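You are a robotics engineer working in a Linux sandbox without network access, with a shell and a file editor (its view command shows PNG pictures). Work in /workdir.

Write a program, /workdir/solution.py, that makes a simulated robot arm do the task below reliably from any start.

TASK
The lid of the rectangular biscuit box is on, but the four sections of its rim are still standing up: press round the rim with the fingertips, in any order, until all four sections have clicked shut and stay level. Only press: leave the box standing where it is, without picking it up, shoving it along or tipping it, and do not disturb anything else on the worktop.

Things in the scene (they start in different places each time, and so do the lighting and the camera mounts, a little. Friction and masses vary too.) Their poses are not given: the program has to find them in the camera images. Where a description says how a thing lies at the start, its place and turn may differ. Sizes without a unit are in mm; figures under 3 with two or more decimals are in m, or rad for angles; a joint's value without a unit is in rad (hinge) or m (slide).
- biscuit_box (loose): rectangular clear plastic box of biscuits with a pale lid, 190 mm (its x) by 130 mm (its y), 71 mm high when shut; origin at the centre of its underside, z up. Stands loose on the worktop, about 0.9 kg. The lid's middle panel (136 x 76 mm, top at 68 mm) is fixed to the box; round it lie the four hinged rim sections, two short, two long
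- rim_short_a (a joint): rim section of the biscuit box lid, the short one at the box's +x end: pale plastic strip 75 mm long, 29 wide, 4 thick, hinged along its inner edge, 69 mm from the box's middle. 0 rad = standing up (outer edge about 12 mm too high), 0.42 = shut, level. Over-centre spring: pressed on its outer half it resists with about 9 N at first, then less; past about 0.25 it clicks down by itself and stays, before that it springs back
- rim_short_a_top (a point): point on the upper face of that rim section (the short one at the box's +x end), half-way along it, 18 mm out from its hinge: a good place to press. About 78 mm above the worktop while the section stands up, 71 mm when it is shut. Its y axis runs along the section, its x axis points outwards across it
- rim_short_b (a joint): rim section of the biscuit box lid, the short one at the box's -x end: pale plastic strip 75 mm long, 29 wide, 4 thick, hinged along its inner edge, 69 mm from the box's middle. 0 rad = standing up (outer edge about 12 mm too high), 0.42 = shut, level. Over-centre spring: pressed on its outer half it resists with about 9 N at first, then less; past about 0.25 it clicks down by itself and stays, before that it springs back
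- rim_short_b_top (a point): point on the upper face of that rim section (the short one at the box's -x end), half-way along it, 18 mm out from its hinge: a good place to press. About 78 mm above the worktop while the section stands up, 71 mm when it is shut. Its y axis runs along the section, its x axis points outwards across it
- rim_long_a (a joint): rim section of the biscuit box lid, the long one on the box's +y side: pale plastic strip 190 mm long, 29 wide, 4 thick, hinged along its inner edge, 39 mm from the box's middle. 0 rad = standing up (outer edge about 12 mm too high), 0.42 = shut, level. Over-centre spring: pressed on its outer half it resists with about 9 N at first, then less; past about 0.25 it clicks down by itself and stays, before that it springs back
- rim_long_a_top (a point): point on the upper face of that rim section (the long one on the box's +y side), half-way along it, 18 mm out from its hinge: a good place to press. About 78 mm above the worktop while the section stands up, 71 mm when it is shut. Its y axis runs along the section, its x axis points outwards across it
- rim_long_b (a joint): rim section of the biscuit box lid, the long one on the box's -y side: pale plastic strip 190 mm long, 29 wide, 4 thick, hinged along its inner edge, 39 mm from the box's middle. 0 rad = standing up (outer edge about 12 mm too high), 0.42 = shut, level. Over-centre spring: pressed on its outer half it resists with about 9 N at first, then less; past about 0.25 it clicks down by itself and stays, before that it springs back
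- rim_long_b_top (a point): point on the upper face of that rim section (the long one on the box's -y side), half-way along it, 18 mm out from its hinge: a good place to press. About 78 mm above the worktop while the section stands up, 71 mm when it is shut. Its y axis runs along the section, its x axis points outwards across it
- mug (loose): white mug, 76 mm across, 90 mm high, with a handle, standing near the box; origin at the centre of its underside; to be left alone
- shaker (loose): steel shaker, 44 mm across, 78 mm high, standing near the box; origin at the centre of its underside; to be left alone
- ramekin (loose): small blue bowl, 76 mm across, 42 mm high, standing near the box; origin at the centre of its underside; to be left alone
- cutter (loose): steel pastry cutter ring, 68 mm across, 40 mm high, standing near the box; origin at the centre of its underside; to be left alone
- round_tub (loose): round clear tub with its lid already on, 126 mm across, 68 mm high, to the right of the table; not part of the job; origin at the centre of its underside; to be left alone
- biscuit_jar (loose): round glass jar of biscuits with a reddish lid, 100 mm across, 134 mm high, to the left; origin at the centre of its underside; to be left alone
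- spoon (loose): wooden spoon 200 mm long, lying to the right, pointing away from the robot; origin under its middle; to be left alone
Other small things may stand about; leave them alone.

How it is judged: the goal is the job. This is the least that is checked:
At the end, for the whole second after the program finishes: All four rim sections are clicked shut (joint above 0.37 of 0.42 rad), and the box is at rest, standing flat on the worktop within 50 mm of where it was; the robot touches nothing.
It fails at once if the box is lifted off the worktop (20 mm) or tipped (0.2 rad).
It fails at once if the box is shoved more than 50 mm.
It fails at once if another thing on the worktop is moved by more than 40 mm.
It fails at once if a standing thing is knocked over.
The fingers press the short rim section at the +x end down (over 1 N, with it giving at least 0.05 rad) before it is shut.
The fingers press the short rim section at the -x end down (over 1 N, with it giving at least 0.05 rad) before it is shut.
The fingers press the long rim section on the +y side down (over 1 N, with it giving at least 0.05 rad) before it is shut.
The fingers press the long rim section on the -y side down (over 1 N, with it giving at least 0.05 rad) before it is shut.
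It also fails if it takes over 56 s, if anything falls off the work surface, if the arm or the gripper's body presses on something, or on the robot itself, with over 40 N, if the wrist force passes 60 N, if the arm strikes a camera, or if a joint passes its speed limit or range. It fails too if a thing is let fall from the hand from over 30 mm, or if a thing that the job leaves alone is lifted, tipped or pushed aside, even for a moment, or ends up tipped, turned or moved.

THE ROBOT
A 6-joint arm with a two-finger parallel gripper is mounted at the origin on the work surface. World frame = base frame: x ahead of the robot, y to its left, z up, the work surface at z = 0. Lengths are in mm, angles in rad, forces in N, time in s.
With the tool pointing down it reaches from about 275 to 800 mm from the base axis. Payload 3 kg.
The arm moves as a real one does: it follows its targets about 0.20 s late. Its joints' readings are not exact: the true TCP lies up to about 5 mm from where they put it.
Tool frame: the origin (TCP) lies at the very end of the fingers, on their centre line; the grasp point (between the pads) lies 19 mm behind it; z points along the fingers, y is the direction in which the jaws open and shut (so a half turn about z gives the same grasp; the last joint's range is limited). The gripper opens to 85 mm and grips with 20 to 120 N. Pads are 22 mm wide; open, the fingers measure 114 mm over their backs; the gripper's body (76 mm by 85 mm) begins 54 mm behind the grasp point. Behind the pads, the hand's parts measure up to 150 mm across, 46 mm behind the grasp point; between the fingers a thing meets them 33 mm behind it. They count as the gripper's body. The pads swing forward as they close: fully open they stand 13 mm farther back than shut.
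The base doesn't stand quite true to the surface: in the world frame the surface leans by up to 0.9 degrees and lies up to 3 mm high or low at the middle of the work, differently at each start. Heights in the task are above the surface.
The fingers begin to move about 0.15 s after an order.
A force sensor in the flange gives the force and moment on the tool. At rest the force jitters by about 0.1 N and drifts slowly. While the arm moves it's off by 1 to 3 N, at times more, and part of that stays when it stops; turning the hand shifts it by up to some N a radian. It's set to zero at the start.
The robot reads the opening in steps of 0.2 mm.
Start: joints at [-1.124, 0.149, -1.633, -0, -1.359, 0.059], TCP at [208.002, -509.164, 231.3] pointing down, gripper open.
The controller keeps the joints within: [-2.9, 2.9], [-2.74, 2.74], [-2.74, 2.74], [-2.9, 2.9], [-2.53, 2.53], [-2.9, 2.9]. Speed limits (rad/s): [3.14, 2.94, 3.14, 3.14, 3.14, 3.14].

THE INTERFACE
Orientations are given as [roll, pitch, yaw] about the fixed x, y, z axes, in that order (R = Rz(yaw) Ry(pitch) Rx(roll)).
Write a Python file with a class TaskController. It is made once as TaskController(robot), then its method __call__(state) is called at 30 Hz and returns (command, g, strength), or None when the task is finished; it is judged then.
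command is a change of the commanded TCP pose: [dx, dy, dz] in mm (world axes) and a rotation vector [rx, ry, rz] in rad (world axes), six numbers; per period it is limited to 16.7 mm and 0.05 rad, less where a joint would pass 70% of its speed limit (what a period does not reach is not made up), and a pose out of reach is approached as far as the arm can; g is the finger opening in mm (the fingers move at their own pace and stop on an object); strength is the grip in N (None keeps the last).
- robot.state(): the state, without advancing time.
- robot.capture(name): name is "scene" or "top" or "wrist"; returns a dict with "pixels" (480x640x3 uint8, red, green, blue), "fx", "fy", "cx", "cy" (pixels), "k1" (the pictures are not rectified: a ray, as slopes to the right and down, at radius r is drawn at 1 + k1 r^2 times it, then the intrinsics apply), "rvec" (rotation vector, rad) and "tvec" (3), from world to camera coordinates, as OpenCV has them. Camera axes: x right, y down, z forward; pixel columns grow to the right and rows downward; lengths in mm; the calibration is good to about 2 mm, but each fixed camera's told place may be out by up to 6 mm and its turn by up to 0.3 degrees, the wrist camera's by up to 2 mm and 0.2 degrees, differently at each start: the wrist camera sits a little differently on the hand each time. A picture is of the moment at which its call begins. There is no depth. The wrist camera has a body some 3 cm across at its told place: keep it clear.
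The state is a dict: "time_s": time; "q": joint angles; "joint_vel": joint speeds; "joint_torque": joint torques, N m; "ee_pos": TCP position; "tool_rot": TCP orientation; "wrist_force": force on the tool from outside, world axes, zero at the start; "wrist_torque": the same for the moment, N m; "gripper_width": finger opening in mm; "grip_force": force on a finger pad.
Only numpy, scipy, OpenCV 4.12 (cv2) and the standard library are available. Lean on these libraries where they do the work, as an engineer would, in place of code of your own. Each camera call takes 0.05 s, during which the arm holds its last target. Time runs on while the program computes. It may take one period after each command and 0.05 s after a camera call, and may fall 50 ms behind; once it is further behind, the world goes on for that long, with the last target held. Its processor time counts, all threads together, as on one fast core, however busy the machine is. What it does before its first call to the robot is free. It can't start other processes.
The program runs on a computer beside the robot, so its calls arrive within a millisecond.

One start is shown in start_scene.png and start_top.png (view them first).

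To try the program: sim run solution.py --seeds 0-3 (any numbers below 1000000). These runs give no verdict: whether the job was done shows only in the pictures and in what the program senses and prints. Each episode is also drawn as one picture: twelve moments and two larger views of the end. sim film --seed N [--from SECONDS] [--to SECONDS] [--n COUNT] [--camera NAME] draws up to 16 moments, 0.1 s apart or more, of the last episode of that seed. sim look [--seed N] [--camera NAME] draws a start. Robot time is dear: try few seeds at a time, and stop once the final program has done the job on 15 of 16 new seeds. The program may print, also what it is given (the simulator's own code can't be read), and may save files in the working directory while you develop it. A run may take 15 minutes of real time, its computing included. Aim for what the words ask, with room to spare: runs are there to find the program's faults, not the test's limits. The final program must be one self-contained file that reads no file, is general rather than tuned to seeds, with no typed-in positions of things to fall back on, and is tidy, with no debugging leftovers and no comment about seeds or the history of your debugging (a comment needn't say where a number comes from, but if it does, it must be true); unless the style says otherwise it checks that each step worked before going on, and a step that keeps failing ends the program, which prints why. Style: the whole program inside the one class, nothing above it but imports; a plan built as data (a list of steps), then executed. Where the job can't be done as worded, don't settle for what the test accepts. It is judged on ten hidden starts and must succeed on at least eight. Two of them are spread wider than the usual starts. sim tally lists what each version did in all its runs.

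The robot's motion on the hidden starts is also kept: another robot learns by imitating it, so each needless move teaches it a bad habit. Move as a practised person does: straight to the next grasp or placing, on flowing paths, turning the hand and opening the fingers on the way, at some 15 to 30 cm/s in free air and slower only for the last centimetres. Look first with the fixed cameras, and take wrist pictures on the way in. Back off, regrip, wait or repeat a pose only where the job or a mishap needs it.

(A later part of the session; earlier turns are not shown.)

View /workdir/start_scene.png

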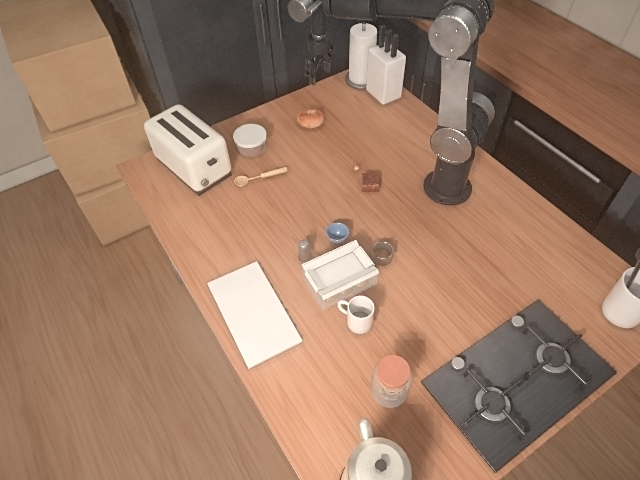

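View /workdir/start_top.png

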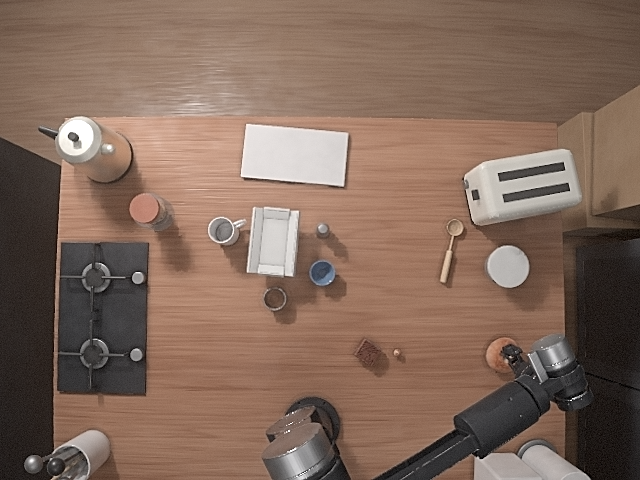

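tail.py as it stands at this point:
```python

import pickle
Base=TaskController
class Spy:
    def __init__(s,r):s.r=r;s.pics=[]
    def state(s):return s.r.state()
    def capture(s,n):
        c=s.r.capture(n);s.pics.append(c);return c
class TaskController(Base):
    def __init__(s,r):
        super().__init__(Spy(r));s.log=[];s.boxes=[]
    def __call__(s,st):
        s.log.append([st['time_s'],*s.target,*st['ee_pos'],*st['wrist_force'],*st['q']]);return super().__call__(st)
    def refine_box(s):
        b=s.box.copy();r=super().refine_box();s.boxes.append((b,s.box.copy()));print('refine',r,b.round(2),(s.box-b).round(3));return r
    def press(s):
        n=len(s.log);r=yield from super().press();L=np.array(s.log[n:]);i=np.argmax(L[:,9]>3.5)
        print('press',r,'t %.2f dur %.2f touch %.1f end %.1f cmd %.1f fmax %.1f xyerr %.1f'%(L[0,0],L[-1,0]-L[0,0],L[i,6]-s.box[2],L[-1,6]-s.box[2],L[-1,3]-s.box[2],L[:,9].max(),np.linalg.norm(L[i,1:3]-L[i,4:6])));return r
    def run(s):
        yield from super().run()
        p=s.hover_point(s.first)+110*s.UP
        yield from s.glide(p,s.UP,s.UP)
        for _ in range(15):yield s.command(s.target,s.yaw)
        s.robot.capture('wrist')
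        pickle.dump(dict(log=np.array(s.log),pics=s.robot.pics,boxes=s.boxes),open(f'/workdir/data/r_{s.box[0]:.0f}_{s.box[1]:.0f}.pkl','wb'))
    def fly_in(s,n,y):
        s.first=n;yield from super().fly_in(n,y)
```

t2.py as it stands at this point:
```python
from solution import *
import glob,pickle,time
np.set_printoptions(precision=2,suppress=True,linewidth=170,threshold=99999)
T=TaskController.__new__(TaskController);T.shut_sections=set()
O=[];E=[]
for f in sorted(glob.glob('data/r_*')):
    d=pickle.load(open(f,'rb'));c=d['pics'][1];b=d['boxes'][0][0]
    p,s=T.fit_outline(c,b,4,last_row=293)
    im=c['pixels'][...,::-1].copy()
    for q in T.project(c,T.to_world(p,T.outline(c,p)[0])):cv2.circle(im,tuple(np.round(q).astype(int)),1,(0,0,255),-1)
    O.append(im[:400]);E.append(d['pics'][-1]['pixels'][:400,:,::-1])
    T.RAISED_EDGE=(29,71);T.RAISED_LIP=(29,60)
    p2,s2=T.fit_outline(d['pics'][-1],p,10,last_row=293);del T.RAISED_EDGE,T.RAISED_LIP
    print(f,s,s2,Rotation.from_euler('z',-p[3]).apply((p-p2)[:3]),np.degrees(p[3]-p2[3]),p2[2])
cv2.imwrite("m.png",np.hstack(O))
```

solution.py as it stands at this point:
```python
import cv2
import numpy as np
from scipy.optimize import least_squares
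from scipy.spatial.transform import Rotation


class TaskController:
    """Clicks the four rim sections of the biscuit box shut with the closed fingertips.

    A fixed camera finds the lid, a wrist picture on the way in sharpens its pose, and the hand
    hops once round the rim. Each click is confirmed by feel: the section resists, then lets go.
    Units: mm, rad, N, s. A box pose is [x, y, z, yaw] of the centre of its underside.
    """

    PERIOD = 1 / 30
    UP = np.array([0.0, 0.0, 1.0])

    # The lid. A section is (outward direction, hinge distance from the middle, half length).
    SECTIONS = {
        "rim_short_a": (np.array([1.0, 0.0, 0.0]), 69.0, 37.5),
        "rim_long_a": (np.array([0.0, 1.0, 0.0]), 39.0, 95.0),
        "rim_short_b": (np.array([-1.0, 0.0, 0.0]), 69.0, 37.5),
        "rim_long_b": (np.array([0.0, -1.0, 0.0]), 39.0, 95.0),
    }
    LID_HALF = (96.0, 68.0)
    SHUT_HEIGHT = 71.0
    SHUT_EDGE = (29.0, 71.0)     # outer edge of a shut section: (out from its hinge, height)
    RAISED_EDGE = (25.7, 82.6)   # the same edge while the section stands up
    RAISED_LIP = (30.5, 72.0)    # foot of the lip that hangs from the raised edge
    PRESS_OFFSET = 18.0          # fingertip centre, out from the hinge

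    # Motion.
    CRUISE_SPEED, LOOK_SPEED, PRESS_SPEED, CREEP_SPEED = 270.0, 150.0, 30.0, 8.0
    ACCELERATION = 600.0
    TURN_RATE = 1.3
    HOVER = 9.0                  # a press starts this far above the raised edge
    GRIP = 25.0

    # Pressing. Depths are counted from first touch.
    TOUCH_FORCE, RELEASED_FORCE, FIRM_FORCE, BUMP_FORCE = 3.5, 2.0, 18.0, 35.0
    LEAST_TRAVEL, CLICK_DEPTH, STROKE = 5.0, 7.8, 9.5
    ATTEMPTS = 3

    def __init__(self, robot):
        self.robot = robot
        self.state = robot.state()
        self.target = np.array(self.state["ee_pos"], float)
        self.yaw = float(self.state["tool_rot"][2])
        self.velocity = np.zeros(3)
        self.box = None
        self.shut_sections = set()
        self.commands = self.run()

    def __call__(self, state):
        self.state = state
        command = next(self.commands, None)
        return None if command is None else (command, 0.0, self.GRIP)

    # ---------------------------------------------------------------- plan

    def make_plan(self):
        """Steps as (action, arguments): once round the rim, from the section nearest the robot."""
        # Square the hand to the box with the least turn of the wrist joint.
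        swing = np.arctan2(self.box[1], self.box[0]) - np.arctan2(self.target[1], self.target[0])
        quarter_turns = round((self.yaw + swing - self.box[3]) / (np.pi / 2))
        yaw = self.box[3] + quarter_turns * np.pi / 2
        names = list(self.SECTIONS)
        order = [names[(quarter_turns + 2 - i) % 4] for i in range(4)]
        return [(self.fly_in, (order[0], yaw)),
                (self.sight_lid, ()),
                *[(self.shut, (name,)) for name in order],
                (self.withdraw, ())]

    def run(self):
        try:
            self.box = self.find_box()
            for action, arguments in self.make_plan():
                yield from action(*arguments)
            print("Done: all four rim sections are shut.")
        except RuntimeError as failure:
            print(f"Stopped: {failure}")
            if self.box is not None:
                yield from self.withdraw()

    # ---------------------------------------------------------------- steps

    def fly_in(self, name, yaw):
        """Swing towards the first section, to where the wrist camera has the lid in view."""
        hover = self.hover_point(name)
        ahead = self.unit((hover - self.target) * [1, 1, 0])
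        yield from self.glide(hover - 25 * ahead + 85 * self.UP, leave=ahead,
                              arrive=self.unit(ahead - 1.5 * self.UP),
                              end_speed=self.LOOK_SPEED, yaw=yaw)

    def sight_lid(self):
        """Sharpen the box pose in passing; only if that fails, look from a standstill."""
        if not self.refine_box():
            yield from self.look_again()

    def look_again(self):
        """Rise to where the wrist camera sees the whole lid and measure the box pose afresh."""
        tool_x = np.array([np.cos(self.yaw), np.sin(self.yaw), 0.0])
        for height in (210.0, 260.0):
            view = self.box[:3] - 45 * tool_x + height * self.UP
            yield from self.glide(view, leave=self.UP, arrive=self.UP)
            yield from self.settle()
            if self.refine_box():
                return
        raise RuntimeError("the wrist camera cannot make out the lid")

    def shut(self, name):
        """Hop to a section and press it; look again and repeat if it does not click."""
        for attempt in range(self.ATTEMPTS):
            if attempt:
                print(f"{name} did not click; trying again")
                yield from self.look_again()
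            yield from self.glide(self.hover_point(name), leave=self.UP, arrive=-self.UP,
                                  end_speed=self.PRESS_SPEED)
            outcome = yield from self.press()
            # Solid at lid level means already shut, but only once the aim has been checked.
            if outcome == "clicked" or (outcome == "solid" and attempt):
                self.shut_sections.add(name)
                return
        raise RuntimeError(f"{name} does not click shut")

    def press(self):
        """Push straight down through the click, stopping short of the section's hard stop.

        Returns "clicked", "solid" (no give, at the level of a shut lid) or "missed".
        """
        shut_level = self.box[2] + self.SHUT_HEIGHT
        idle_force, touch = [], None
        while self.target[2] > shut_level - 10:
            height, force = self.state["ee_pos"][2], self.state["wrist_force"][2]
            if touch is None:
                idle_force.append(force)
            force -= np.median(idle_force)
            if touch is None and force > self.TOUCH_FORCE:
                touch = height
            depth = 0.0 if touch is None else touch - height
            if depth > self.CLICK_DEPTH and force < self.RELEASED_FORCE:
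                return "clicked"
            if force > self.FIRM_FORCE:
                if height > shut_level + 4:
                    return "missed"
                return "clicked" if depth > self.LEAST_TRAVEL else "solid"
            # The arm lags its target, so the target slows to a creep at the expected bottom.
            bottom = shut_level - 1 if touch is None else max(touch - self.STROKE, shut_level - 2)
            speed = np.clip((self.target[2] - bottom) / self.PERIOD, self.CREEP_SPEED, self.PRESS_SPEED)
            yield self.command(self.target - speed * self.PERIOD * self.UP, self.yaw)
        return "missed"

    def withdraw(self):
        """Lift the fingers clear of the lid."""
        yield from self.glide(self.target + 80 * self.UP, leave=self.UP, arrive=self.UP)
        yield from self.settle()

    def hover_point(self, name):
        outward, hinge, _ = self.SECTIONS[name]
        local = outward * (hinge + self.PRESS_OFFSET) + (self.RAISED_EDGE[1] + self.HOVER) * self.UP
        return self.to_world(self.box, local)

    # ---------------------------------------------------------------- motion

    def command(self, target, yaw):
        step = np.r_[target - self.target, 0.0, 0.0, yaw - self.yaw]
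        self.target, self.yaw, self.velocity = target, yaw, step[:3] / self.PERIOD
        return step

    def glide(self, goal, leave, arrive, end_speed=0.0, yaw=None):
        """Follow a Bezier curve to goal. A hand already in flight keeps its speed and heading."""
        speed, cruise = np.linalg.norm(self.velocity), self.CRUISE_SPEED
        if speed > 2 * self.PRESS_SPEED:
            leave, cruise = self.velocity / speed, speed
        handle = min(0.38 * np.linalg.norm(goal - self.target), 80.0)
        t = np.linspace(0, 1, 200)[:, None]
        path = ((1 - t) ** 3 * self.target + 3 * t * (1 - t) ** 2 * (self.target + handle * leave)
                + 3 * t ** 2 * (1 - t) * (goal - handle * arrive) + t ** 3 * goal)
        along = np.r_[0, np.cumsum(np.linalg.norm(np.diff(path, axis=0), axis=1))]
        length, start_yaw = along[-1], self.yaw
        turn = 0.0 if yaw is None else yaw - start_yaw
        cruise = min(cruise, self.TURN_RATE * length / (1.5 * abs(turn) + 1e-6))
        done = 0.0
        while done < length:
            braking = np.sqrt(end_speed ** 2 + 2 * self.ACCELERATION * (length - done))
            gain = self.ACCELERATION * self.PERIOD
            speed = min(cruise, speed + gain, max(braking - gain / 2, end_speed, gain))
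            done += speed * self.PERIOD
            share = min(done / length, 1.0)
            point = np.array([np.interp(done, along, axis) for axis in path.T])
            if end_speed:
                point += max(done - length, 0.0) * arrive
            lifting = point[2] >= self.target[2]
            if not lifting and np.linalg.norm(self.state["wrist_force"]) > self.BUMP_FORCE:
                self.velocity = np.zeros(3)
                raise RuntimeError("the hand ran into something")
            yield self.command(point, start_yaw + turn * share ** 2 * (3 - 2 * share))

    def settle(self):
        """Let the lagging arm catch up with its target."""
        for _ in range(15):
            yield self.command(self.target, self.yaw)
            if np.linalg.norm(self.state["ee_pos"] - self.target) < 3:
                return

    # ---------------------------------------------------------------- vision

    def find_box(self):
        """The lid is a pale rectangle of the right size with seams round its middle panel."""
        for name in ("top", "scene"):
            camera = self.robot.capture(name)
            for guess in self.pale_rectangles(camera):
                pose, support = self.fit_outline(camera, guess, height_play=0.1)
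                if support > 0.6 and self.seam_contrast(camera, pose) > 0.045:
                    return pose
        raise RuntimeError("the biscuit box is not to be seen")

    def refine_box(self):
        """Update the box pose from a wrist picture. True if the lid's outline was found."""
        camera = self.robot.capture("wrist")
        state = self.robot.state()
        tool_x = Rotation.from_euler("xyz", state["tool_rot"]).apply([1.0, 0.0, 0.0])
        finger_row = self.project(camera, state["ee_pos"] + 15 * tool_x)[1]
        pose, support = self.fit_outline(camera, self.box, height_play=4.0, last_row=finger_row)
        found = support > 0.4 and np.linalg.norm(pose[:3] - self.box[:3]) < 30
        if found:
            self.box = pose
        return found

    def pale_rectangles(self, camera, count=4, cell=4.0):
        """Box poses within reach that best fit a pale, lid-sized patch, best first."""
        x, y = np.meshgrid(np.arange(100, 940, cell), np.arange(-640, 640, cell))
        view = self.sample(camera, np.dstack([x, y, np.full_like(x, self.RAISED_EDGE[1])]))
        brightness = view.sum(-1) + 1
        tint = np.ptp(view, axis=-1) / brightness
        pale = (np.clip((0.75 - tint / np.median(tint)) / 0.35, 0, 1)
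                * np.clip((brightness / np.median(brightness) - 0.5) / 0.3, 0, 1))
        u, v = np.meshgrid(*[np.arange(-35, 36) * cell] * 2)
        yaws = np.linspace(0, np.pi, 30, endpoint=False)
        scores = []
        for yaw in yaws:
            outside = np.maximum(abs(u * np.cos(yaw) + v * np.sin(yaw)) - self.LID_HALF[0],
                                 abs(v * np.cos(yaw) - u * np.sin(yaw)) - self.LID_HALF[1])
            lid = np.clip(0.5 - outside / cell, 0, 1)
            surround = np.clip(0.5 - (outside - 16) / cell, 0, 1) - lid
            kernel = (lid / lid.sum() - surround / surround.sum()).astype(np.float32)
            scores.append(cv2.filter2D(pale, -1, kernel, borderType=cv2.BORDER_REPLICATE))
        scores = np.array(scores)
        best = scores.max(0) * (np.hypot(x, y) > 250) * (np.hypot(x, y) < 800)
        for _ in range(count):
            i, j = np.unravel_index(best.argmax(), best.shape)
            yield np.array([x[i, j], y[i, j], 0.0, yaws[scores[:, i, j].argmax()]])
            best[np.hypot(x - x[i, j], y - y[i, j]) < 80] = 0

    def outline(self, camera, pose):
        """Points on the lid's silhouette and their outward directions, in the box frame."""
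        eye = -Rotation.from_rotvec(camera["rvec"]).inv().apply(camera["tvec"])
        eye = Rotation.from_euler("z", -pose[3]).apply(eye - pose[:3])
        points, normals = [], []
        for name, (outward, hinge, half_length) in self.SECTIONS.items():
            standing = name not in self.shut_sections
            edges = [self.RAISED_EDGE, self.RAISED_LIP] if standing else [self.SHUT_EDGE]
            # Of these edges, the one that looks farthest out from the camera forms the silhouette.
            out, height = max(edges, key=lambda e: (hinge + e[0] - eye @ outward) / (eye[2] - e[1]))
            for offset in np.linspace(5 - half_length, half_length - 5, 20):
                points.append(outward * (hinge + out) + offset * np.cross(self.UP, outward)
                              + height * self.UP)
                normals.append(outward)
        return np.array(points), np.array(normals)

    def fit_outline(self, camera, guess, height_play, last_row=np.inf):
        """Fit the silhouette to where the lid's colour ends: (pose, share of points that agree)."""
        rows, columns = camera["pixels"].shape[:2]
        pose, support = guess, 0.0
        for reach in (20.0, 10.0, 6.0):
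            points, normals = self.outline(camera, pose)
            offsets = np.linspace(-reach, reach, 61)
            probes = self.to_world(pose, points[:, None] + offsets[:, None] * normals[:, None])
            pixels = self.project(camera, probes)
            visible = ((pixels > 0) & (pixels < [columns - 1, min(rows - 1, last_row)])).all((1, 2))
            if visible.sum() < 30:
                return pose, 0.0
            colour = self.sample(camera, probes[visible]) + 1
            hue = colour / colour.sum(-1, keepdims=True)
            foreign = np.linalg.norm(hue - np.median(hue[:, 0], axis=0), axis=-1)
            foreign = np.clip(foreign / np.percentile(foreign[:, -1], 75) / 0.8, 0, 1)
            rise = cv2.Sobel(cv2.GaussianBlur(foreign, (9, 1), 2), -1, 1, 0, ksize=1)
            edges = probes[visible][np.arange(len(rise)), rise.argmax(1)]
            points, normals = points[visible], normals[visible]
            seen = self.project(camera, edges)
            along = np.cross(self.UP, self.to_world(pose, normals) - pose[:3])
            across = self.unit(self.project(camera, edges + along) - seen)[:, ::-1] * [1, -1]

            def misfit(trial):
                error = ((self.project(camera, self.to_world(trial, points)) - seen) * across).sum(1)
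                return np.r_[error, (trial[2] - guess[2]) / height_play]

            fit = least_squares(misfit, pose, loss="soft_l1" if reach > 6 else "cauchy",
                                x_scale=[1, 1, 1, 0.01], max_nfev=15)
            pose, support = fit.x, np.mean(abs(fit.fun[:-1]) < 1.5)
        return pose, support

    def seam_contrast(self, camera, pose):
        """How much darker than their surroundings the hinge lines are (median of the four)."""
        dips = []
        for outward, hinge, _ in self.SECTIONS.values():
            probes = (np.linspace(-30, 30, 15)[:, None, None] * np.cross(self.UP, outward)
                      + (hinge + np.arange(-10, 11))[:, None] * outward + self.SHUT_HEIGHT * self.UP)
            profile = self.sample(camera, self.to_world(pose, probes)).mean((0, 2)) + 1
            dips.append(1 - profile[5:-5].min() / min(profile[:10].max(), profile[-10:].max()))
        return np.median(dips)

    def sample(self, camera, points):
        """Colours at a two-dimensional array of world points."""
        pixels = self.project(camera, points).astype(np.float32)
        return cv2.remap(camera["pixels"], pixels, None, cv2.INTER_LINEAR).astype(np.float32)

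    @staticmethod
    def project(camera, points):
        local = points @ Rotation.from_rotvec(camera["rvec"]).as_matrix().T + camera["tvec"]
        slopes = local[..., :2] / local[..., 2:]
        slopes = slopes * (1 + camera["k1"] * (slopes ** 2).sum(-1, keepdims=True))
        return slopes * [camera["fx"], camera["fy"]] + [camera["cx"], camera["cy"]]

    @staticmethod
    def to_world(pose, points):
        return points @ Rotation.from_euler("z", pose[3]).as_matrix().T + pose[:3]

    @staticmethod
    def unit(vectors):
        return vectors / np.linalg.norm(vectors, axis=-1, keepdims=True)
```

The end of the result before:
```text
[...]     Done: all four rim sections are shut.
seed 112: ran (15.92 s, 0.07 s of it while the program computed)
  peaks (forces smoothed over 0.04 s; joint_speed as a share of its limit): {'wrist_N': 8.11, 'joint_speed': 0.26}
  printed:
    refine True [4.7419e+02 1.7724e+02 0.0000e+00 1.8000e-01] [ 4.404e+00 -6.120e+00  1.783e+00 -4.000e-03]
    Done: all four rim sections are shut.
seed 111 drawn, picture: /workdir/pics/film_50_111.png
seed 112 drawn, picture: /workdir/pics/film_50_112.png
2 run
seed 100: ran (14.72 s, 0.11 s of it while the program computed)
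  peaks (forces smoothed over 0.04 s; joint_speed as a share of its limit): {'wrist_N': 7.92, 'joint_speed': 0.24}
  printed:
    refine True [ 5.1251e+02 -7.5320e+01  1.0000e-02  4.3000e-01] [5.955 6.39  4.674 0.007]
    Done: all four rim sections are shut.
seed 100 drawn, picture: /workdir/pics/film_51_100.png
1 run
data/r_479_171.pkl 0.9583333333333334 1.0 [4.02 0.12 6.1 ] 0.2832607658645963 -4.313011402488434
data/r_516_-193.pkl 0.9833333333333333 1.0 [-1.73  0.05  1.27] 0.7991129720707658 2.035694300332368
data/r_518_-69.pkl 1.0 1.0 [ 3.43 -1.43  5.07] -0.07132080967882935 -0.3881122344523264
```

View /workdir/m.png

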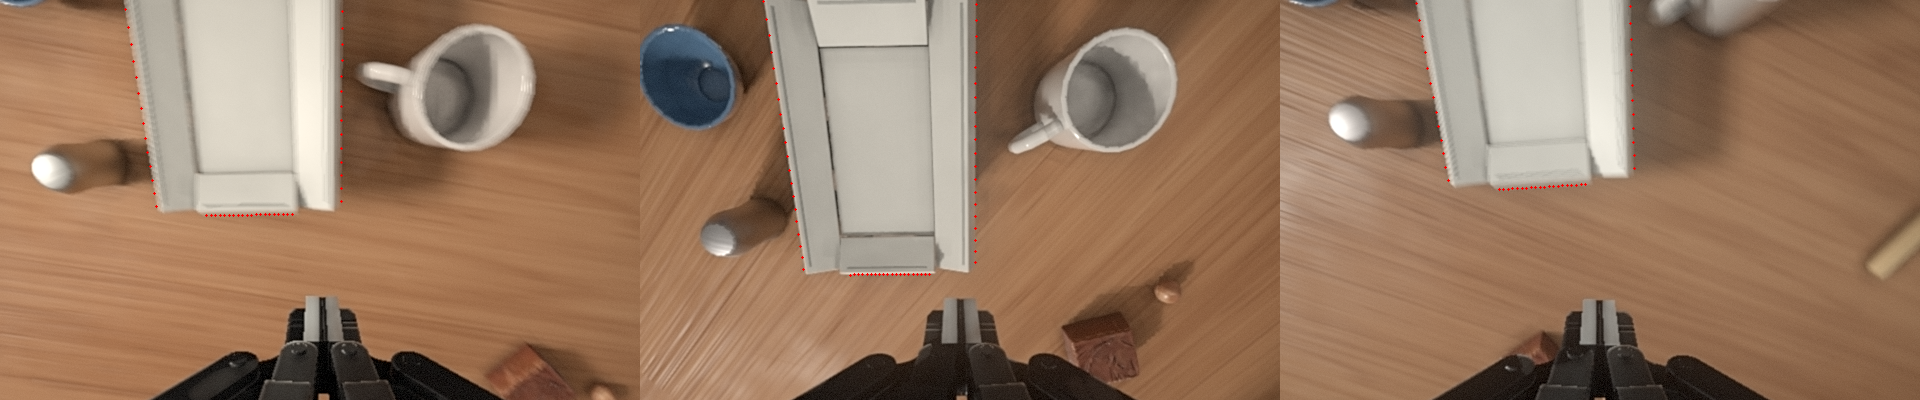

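```bash
cd /workdir; cat solution.py > back.py; cat >> back.py <<'E'

import pickle
Base=TaskController
class TaskController(Base):
    def run(s):
        p,y=s.target.copy(),s.yaw
        a={n:s.robot.capture(n) for n in('top','scene')}
        yield from super().run()
        yield from s.glide(p,s.UP,-s.UP,yaw=y);yield from s.settle()
        b={n:s.robot.capture(n) for n in('top','scene')}
        pickle.dump((a,b,s.box),open('/workdir/data/b_%.0f.pkl'%s.box[0],'wb'))
E
sim run back.py --seeds 4-6 | grep -v drawn; sim tally | tail -1
cat > t4.py <<'E'
from solution import *
import glob,pickle
T=TaskController.__new__(TaskController);O=[]
for f in sorted(glob.glob('data/b_*')):
    a,b,box=pickle.load(open(f,'rb'))
    T.shut_sections=set();p,_=T.fit_outline(a['top'],box,.1)
    T.shut_sections=set(T.SECTIONS);q,_=T.fit_outline(b['top'],box,.1);print(f,(q-p).round(3))
    O.append(np.vstack([np.clip(cv2.absdiff(a[n]['pixels'],b[n]['pixels'])*4.,0,255).astype(np.uint8) for n in a]))
cv2.imwrite('m.png',np.hstack(O))
E
python3 t4.py
```

View /workdir/m.png

```text
seed 4: ran (15.47 s, 0.07 s of it while the program computed)
  peaks (forces smoothed over 0.04 s; joint_speed as a share of its limit): {'wrist_N': 7.49, 'joint_speed': 0.23}
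  printed:
    Done: all four rim sections are shut.
seed 5: ran (15.63 s, 0.07 s of it while the program computed)
  peaks (forces smoothed over 0.04 s; joint_speed as a share of its limit): {'wrist_N': 8.54, 'joint_speed': 0.21}
  printed:
    Done: all four rim sections are shut.
seed 6: ran (15.47 s, 0.07 s of it while the program computed)
  peaks (forces smoothed over 0.04 s; joint_speed as a share of its limit): {'wrist_N': 7.65, 'joint_speed': 0.2}
  printed:
    Done: all four rim sections are shut.
3 run
version 9, back.py: 3 runs, on seeds 4-6; peak wrist force 8 N, highest fall 0 mm, largest shift of a thing to be left alone 1 mm
data/b_503.pkl [-1.899 -0.022  0.004 -0.014]
data/b_599.pkl [-1.533e+00 -2.302e+00  8.000e-03  1.000e-03]
data/b_644.pkl [ 0.377 -2.126  0.004 -0.008]
```

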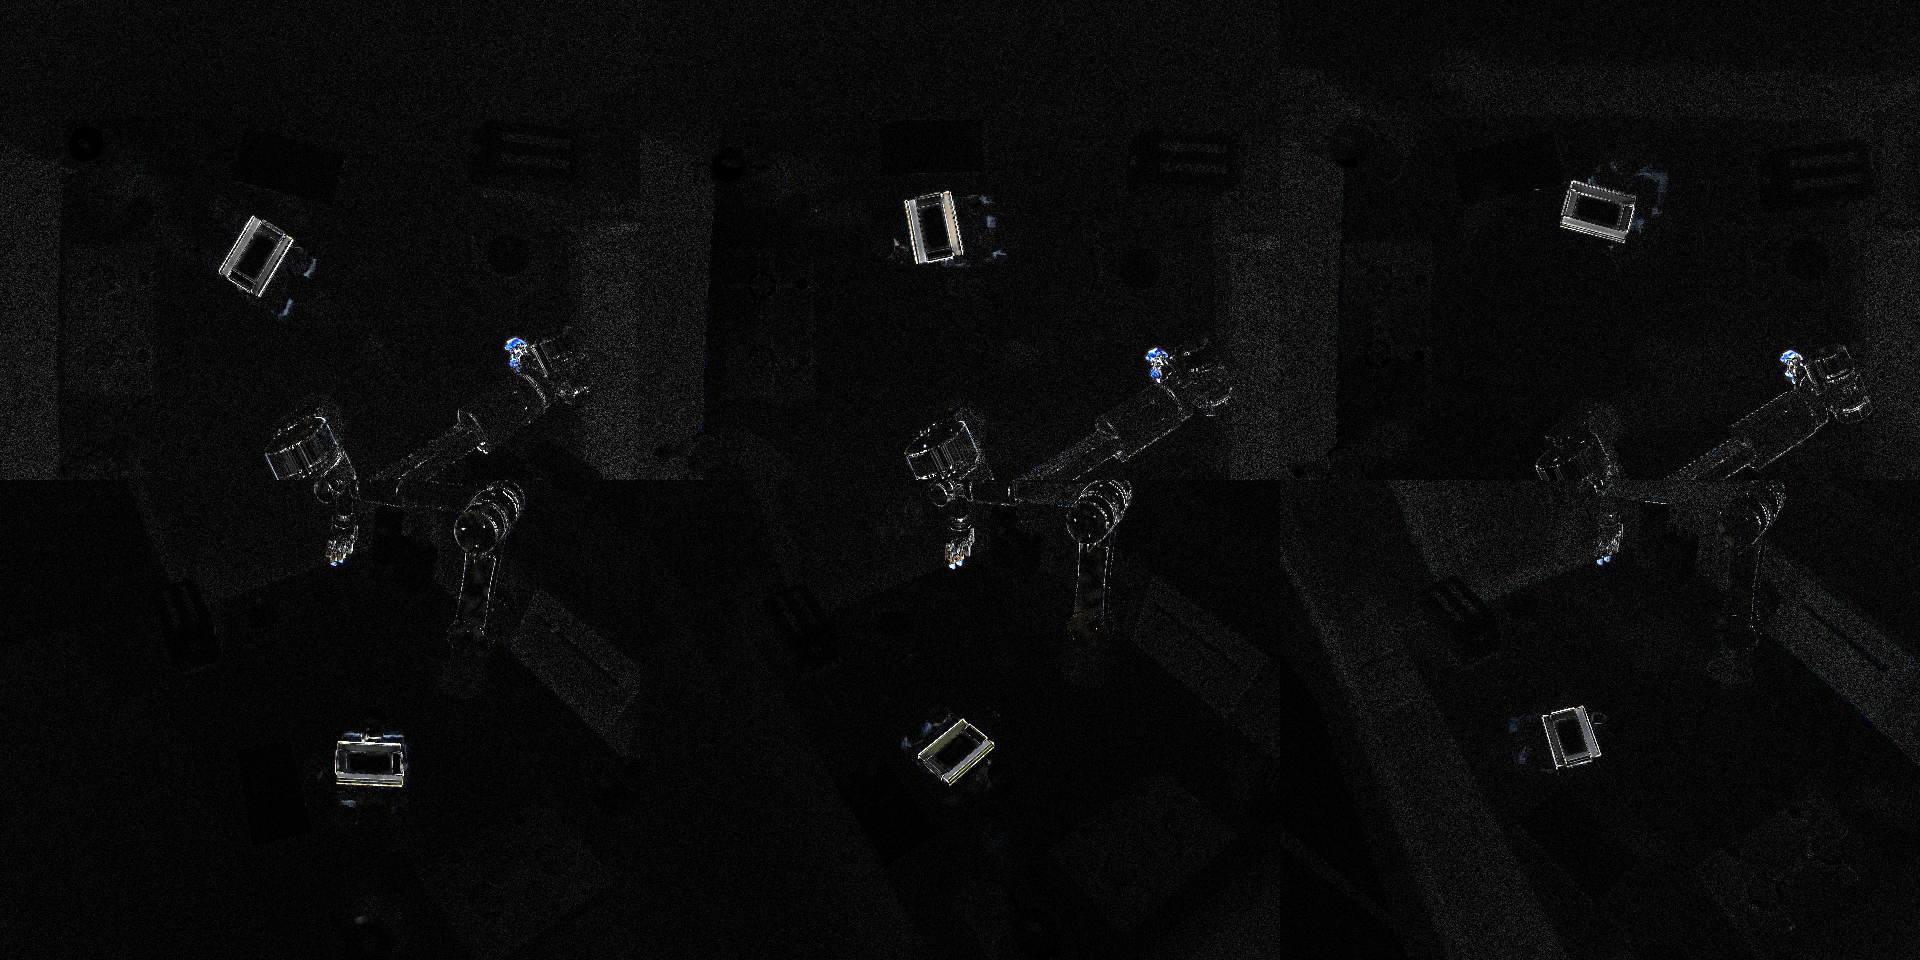

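```bash
cd /workdir; cp solution.py v6.py; python3 - <<'E'
s=open('solution.py').read()
def rep(a,b):
    global s
    assert s.count(a)==1,a
    s=s.replace(a,b)
def between(a,b,new):
    global s
    i=s.index(a);j=s.index(b);s=s[:i]+new+s[j:]
between("    def refine_box","    def pale_rect",'''    def refine_box(self):
        """Update the box pose from a wrist picture. True if the lid's outline was found."""
        state = self.robot.state()
        camera = self.robot.capture("wrist")
        tool_x = Rotation.from_euler("xyz", state["tool_rot"]).apply([1.0, 0.0, 0.0])
        fingertip = self.project(camera, state["ee_pos"] + 13 * tool_x)
        pose, support = self.fit_outline(camera, self.box, height_play=3.0, fingertip=fingertip)
        found = support > 0.4 and np.linalg.norm(pose[:3] - self.box[:3]) < 30
        if found:
            self.box = pose
        return found

''')
between("    def fit_outline","    def seam_contrast",'''    def fit_outline(self, camera, guess, height_play, fingertip=None):
        """Fit the silhouette to where the lid's colour ends: (pose, share of points that agree)."""
        size = np.array(camera["pixels"].shape[1::-1])
        pose, support = guess, 0.0
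        for reach in (20.0, 10.0, 7.0):
            points, normals = self.outline(camera, pose)
            offsets = np.linspace(-reach, reach, 61)
            probes = self.to_world(pose, points[:, None] + offsets[:, None] * normals[:, None])
            pixels = self.project(camera, probes)
            clear = ((pixels > 0) & (pixels < size - 1)).all(-1)
            if fingertip is not None:  # the fingers hide a wedge below their tips
                right, down = np.moveaxis(pixels - fingertip, -1, 0)
                clear &= down < 0.6 * np.maximum(abs(right) - 40, 0)
            visible = clear.all(1)
            points, normals, probes = points[visible], normals[visible], probes[visible]
            if len(points) < 20:
                return pose, 0.0
            edges = probes[np.arange(len(probes)), self.colour_edges(self.sample(camera, probes))]
            seen = self.project(camera, edges)
            along = np.cross(self.UP, self.to_world(pose, normals) - pose[:3])
            across = self.unit(self.project(camera, edges + along) - seen)[:, ::-1] * [1, -1]

            def misfit(trial):
                error = ((self.project(camera, self.to_world(trial, points)) - seen) * across).sum(1)
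                return np.r_[error, (trial - guess)[:3] / [20.0, 20.0, height_play]]

            fit = least_squares(misfit, pose, loss="soft_l1" if reach > 7 else "cauchy",
                                x_scale=[1, 1, 1, 0.01], max_nfev=15)
            agree = abs(fit.fun[:-3]) < 1.5
            both_axes_seen = abs(normals[agree, :2]).sum(0).min() >= 5
            pose, support = fit.x, agree.mean() * both_axes_seen
        return pose, support

    @staticmethod
    def colour_edges(profiles):
        """For each outward colour profile, the index at which the lid gives way to the background."""
        light = ((profiles + 1) / 256) ** 2.2
        hue = light / light.sum(-1, keepdims=True)
        foreign = np.linalg.norm(hue - np.median(hue[:, 0], axis=0), axis=-1)
        foreign = np.clip(foreign / np.percentile(foreign[:, -1], 75) / 0.8, 0, 1)
        return cv2.Sobel(cv2.GaussianBlur(foreign, (9, 1), 2), -1, 1, 0, ksize=1).argmax(1)

''')
open('solution.py','w').write(s)
E
cat > t5.py <<'E'
from solution import *
import glob,pickle
np.set_printoptions(precision=1,suppress=True,linewidth=200)
T=TaskController.__new__(TaskController)
D=[pickle.load(open(f,'rb')) for f in sorted(glob.glob('data/r_*'))+sorted(glob.glob('old/r_*'))]
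def der(x,s=2):return cv2.Sobel(cv2.GaussianBlur(x.astype(np.float32),(0,1),s),-1,1,0,ksize=1)
def hue(g,clip):
    def f(p):
        l=((p+1)/256)**g;h=l/l.sum(-1,keepdims=True);x=np.linalg.norm(h-np.median(h[:,0],axis=0),axis=-1)
        return der(np.clip(x/np.percentile(x[:,-1],75)/clip,0,1)).argmax(1)
    return f
def grey(g,lo,hi,s=2):
    def f(p):
        l=((p+1)/256)**g;k=np.median(l[:,-1,2]/l[:,-1,0]);m=l[...,2]-k*l[...,0]
        return der(np.clip(m/np.median(m[:,0]),lo,hi),s).argmin(1)
    return f
tip=np.array([320,295.])
def ref(d):
    T.shut_sections=set(T.SECTIONS);T.colour_edges=grey(1,0,1);r=T.fit_outline(d['pics'][-1],d['boxes'][-1][1],10,tip)[0];T.shut_sections=set();return r
R=[ref(d) for d in D]
for n,f in dict(old=hue(1,.8),h5=hue(1,.5),h3=hue(1,.35),l5=hue(2.2,.5),l3=hue(2.2,.3),g1=grey(1,0,1),g16=grey(1,0.1,.7,3),g2=grey(2.2,0,1,3),g26=grey(2.2,0.1,.6,3)).items():
    E=[]
    for d,r in zip(D,R):
        T.colour_edges=f;p,s=T.fit_outline(d['pics'][1],d['boxes'][0][0],3,tip);E.append([np.linalg.norm((p-r)[:2]),(p-r)[2],s])
    E=np.array(E);print(n,'xy',E[:,0],'\n    z',E[:,1],'smin %.2f'%E[:,2].min())
E
python3 t5.py
```

```text
old xy [4.1 1.9 3.9 3.2 2.7 4.  2.2 1.7 2.2 2.1 1.7 3.  1.7 1.7 5.4] 
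    z [7.6 2.8 6.8 3.3 1.1 1.3 2.8 0.5 3.6 2.5 1.6 3.5 1.5 2.5 2.2] smin 0.86
h5 xy [4.6 1.7 5.1 3.7 2.5 3.3 1.5 1.5 2.1 3.8 1.3 4.8 1.9 2.2 5. ] 
    z [ 3.9  1.2  3.9  1.7 -0.2  0.   1.8 -1.1  1.6 -0.8  0.2  2.2 -0.3  1.1  0.9] smin 0.85
h3 xy [4.9 1.6 5.4 4.4 2.5 3.  0.9 1.3 3.6 4.  0.9 4.4 3.2 2.3 4.7] 
    z [ 0.4 -0.1 -0.5  0.2 -0.9 -1.8  0.9 -2.1 -0.  -2.1 -1.1  0.2 -4.  -0.1 -0.3] smin 0.69
l5 xy [4.7 1.7 5.  3.7 2.5 3.3 1.4 1.5 2.2 3.8 1.3 4.8 1.9 2.3 5. ] 
    z [ 3.4  1.   3.7  1.5 -0.4  0.1  1.8 -1.1  1.3 -1.  -0.   2.2 -0.5  1.1  0.7] smin 0.79
l3 xy [5.3 1.6 5.6 4.5 2.8 2.9 3.3 1.2 3.5 4.2 1.4 4.5 3.2 2.4 4.5] 
    z [ -5.6  -0.8  -2.   -0.5  -1.9  -2.3  -5.1  -2.5  -1.3  -2.9  -3.9 -10.   -4.7  -0.8  -1. ] smin 0.73
g1 xy [6.  1.9 3.7 5.5 2.9 3.  3.4 3.4 4.8 4.2 2.  5.1 3.7 4.  0.9] 
    z [-2.4  1.8 -3.1  2.  -0.2 -2.4 -4.6 -0.9  2.4 -1.4 -3.  -9.4 -3.5 -9.1 -5. ] smin 0.73
g16 xy [4.3 1.5 4.1 3.2 2.6 3.1 1.7 1.5 1.8 3.7 1.5 4.8 1.8 2.4 5.2] 
    z [ 5.3  2.   5.2  2.5  0.7 -0.9  2.8  0.2  2.7 -0.4  1.4  3.   0.9  1.4  2. ] smin 0.80
g2 xy [6.5 5.5 6.  6.  5.8 3.1 3.5 3.3 5.1 6.7 2.  5.2 3.7 4.1 0.8] 
    z [ -3.7  -8.9  -4.3  -9.6  -1.   -2.8  -4.8  -1.8 -10.7  -3.8  -3.1  -9.9  -3.9  -9.6  -5.3] smin 0.75
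g26 xy [5.1 1.3 4.9 4.3 5.4 2.8 3.1 3.  3.9 4.  1.6 4.6 2.1 3.7 4.9] 
    z [-2.   1.3 -1.8 -6.3 -0.  -2.2 -3.7 -0.4  0.8 -0.9 -1.1 -8.8 -0.2 -8.5  1.5] smin 0.83
```

```bash
cd /workdir; python3 - <<'E'
s=open('solution.py').read()
def rep(a,b):
    global s
    assert s.count(a)==1,a
    s=s.replace(a,b)
rep('''        light = ((profiles + 1) / 256) ** 2.2
        hue = light / light.sum(-1, keepdims=True)
''','''        hue = (profiles + 1) / (profiles + 1).sum(-1, keepdims=True)
''')
rep("75) / 0.8","75) / 0.5")
rep("270.0, 150.0,","270.0, 135.0,")
rep("    ACCELERATION = 600.0\n","    ACCELERATION = 600.0\n    LOOK_BRAKING = 250.0         # slow down early, so that the wrist picture is not blurred\n")
rep("end_speed=self.LOOK_SPEED, yaw=yaw)","end_speed=self.LOOK_SPEED, yaw=yaw, braking=self.LOOK_BRAKING)")
rep("end_speed=0.0, yaw=None):","end_speed=0.0, yaw=None, braking=ACCELERATION):")
rep('''            braking = np.sqrt(end_speed ** 2 + 2 * self.ACCELERATION * (length - done))
''','''            stoppable = np.sqrt(end_speed ** 2 + 2 * braking * (length - done))
''')
rep("max(braking - gain / 2,","max(stoppable - gain / 2,")
rep("    PRESS_OFFSET = 18.0          # fingertip centre, out from the hinge\n",
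"""    PRESS_OFFSET = 17.0          # fingertip centre at first touch, out from the hinge
    PRESS_SLANT = 0.25           # outward per downward travel: the rim swings out as it closes
    TOUCH_HEIGHT = 80.5          # where the fingertip feels a raised section
""")
rep("    HOVER = 9.0                  # a press starts this far above the raised edge","    HOVER = 10.0                 # a press starts this far above first touch")
rep('''        local = outward * (hinge + self.PRESS_OFFSET) + (self.RAISED_EDGE[1] + self.HOVER) * self.UP
        return self.to_world(self.box, local)
''','''        touch = outward * (hinge + self.PRESS_OFFSET) + self.TOUCH_HEIGHT * self.UP
        return self.to_world(self.box, touch) - self.HOVER * self.press_direction(name)

    def press_direction(self, name):
        """Travel per mm of descent. Following the rim's swing keeps it from dragging the box."""
        outward = Rotation.from_euler("z", self.box[3]).apply(self.SECTIONS[name][0])
        return self.PRESS_SLANT * outward - self.UP
''')
rep('''            yield from self.glide(self.hover_point(name), leave=self.UP, arrive=-self.UP,
                                  end_speed=self.PRESS_SPEED)
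            outcome = yield from self.press()
''','''            direction = self.press_direction(name)
            yield from self.glide(self.hover_point(name), leave=self.UP, arrive=self.unit(direction),
                                  end_speed=self.PRESS_SPEED)
            outcome, touch = yield from self.press(direction)
            if outcome == "clicked":
                self.box[2] = touch - self.TOUCH_HEIGHT
''')
rep("def press(self):","def press(self, direction):")
rep("Push straight down through","Push down through")
rep('''Returns "clicked", "solid" (no give, at the level of a shut lid) or "missed".''','''Returns the outcome and the height of first touch. The outcome is "clicked", "missed"
        or "solid" (no give, at the level of a shut lid).''')
rep('''                return "clicked"\n''','''                return "clicked", touch\n''')
rep('''                    return "missed"\n''','''                    return "missed", touch\n''')
rep('''return "clicked" if depth > self.LEAST_TRAVEL else "solid"''','''return ("clicked" if depth > self.LEAST_TRAVEL else "solid"), touch''')
rep('''self.target - speed * self.PERIOD * self.UP, self.yaw)
        return "missed"''','''self.target + speed * self.PERIOD * direction, self.yaw)
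        return "missed", touch''')
rep('''        for height in (210.0, 260.0):
            view = self.box[:3] - 45 * tool_x + height * self.UP
            yield from self.glide(view, leave=self.UP, arrive=self.UP)
''','''        near_side = min(map(self.hover_point, self.SECTIONS), key=tool_x.dot)
        for height in (130.0, 190.0):
            yield from self.glide(near_side + height * self.UP, leave=self.UP, arrive=self.UP)
''')
rep('''        if not self.refine_box():
''','''        if not self.refine_box():
            print("The lid was unclear in passing; looking again")
''')
open('solution.py','w').write(s)
t=open('tail.py').read().replace("def press(s):","def press(s,d):").replace("super().press()","super().press(d)").replace("print('press',r,","print('press',r[0],")
open('tail.py','w').write(t)
E
sed -i 's/last_row=293/fingertip=np.array([320,295.])/g; s/^cv2.imwrite.*/cv2.imwrite("m.png",np.vstack([np.hstack(O[:3]),np.hstack(E[:3]),np.hstack(O[3:6]),np.hstack(E[3:6])]))/' t2.py
mv data/r_* old; cat solution.py tail.py > dev.py; for s in 111-112 100 2-3 7; do sim run dev.py --seeds $s | grep -v -e drawn -e printed; sim tally | tail -1; done; python3 t2.py
```

View /workdir/m.png

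```text
seed 111: ran (12.6 s, 0.08 s of it while the program computed)
  peaks (forces smoothed over 0.04 s; joint_speed as a share of its limit): {'wrist_N': 7.09, 'joint_speed': 0.22}
    refine True [ 514.63 -197.09    0.      2.28] [1.055e+00 3.770e+00 1.161e+00 2.000e-03]
    press clicked t 2.95 dur 0.77 touch 81.8 end 73.4 cmd 70.7 fmax 8.4 xyerr 1.8
    press clicked t 4.62 dur 0.90 touch 79.1 end 70.9 cmd 67.8 fmax 8.4 xyerr 1.9
    press clicked t 6.42 dur 0.77 touch 81.1 end 73.2 cmd 70.2 fmax 6.3 xyerr 1.5
    press clicked t 8.08 dur 0.87 touch 80.4 end 72.2 cmd 69.0 fmax 8.8 xyerr 2.4
    Done: all four rim sections are shut.
seed 112: ran (13.61 s, 0.09 s of it while the program computed)
  peaks (forces smoothed over 0.04 s; joint_speed as a share of its limit): {'wrist_N': 7.73, 'joint_speed': 0.25}
    refine True [ 4.7469e+02  1.7780e+02 -0.0000e+00  1.9000e-01] [ 3.562 -5.971 -4.411 -0.011]
    press clicked t 3.89 dur 0.87 touch 78.6 end 70.2 cmd 67.5 fmax 8.4 xyerr 1.7
    press clicked t 5.69 dur 0.90 touch 80.6 end 72.6 cmd 68.7 fmax 7.2 xyerr 1.7
    press clicked t 7.49 dur 0.73 touch 82.1 end 74.2 cmd 71.2 fmax 5.7 xyerr 1.8
    press clicked t 9.12 dur 0.83 touch 80.3 end 72.3 cmd 69.2 fmax 7.8 xyerr 1.7
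    Done: all four rim sections are shut.
2 run
The program as it stands hasn't run.
seed 100: ran (12.78 s, 0.07 s of it while the program computed)
  peaks (forces smoothed over 0.04 s; joint_speed as a share of its limit): {'wrist_N': 7.67, 'joint_speed': 0.24}
    refine True [ 5.1294e+02 -7.4900e+01 -0.0000e+00  4.4000e-01] [ 6.155  6.736 -0.247 -0.007]
    press clicked t 3.13 dur 0.83 touch 79.9 end 71.5 cmd 68.8 fmax 9.3 xyerr 2.7
    press clicked t 4.87 dur 0.87 touch 79.0 end 71.0 cmd 67.9 fmax 8.9 xyerr 2.6
    press clicked t 6.63 dur 0.80 touch 80.9 end 72.4 cmd 69.8 fmax 6.4 xyerr 1.8
    press clicked t 8.33 dur 0.83 touch 80.4 end 71.8 cmd 69.3 fmax 7.1 xyerr 1.2
    Done: all four rim sections are shut.
1 run
The program as it stands hasn't run.
seed 2: ran (12.66 s, 0.07 s of it while the program computed)
  peaks (forces smoothed over 0.04 s; joint_speed as a share of its limit): {'wrist_N': 10.76, 'joint_speed': 0.22}
    refine True [ 5.365e+02 -9.528e+01  0.000e+00  1.800e-01] [-5.025 -4.801 -2.972 -0.006]
    press clicked t 3.04 dur 0.80 touch 80.2 end 71.8 cmd 69.1 fmax 9.2 xyerr 2.5
    press clicked t 4.74 dur 0.90 touch 80.7 end 72.2 cmd 69.0 fmax 9.0 xyerr 4.1
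    press clicked t 6.54 dur 0.77 touch 81.0 end 73.0 cmd 70.1 fmax 6.0 xyerr 1.8
    press clicked t 8.21 dur 0.83 touch 79.6 end 71.6 cmd 68.7 fmax 7.0 xyerr 1.3
    Done: all four rim sections are shut.
seed 3: ran (13.19 s, 0.07 s of it while the program computed)
  peaks (forces smoothed over 0.04 s; joint_speed as a share of its limit): {'wrist_N': 7.15, 'joint_speed': 0.21}
    refine True [520.3   34.98  -0.     1.32] [ 2.446  1.988 -3.874 -0.007]
    press clicked t 3.58 dur 0.80 touch 80.0 end 72.2 cmd 69.1 fmax 8.3 xyerr 1.8
    press clicked t 5.28 dur 0.80 touch 82.0 end 73.7 cmd 70.6 fmax 7.0 xyerr 2.0
    press clicked t 6.97 dur 0.80 touch 81.1 end 72.7 cmd 70.0 fmax 5.4 xyerr 1.5
    press clicked t 8.68 dur 0.87 touch 78.6 end 70.6 cmd 67.6 fmax 7.6 xyerr 1.6
    Done: all four rim sections are shut.
2 run
The program as it stands hasn't run.
seed 7: ran (13.32 s, 0.07 s of it while the program computed)
  peaks (forces smoothed over 0.04 s; joint_speed as a share of its limit): {'wrist_N': 7.35, 'joint_speed': 0.22}
    refine True [505.31 153.97  -0.     2.41] [3.944e+00 3.900e-01 3.930e-01 1.000e-03]
    press clicked t 3.77 dur 0.80 touch 81.0 end 72.6 cmd 69.9 fmax 8.8 xyerr 2.9
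    press clicked t 5.47 dur 0.80 touch 81.4 end 72.9 cmd 70.3 fmax 8.2 xyerr 2.2
    press clicked t 7.17 dur 0.77 touch 82.2 end 73.9 cmd 71.1 fmax 6.2 xyerr 1.8
    press clicked t 8.83 dur 0.87 touch 79.0 end 70.7 cmd 67.9 fmax 6.7 xyerr 1.3
    Done: all four rim sections are shut.
1 run
The program as it stands hasn't run.
data/r_478_172.pkl 0.98 1.0 [1.68 1.02 1.49] 0.29991911660766146 -5.880720543191544
data/r_509_154.pkl 0.9666666666666667 1.0 [-0.14 -0.6  -0.62] 0.13763879898842923 1.0194515367402117
data/r_516_-193.pkl 0.9666666666666667 1.0 [ 0.35 -0.34  0.77] 0.4866517923839379 0.31986098298610516
data/r_519_-68.pkl 1.0 1.0 [2.23 0.47 1.99] 0.3753118633922425 -2.2209832007730457
data/r_523_37.pkl 0.9625 1.0 [-0.87 -0.06  0.23] -0.022977475625288613 -4.154244600498
data/r_531_-100.pkl 1.0 1.0 [1.79 0.09 0.63] 0.2515908421095226 -3.598018758025713
```

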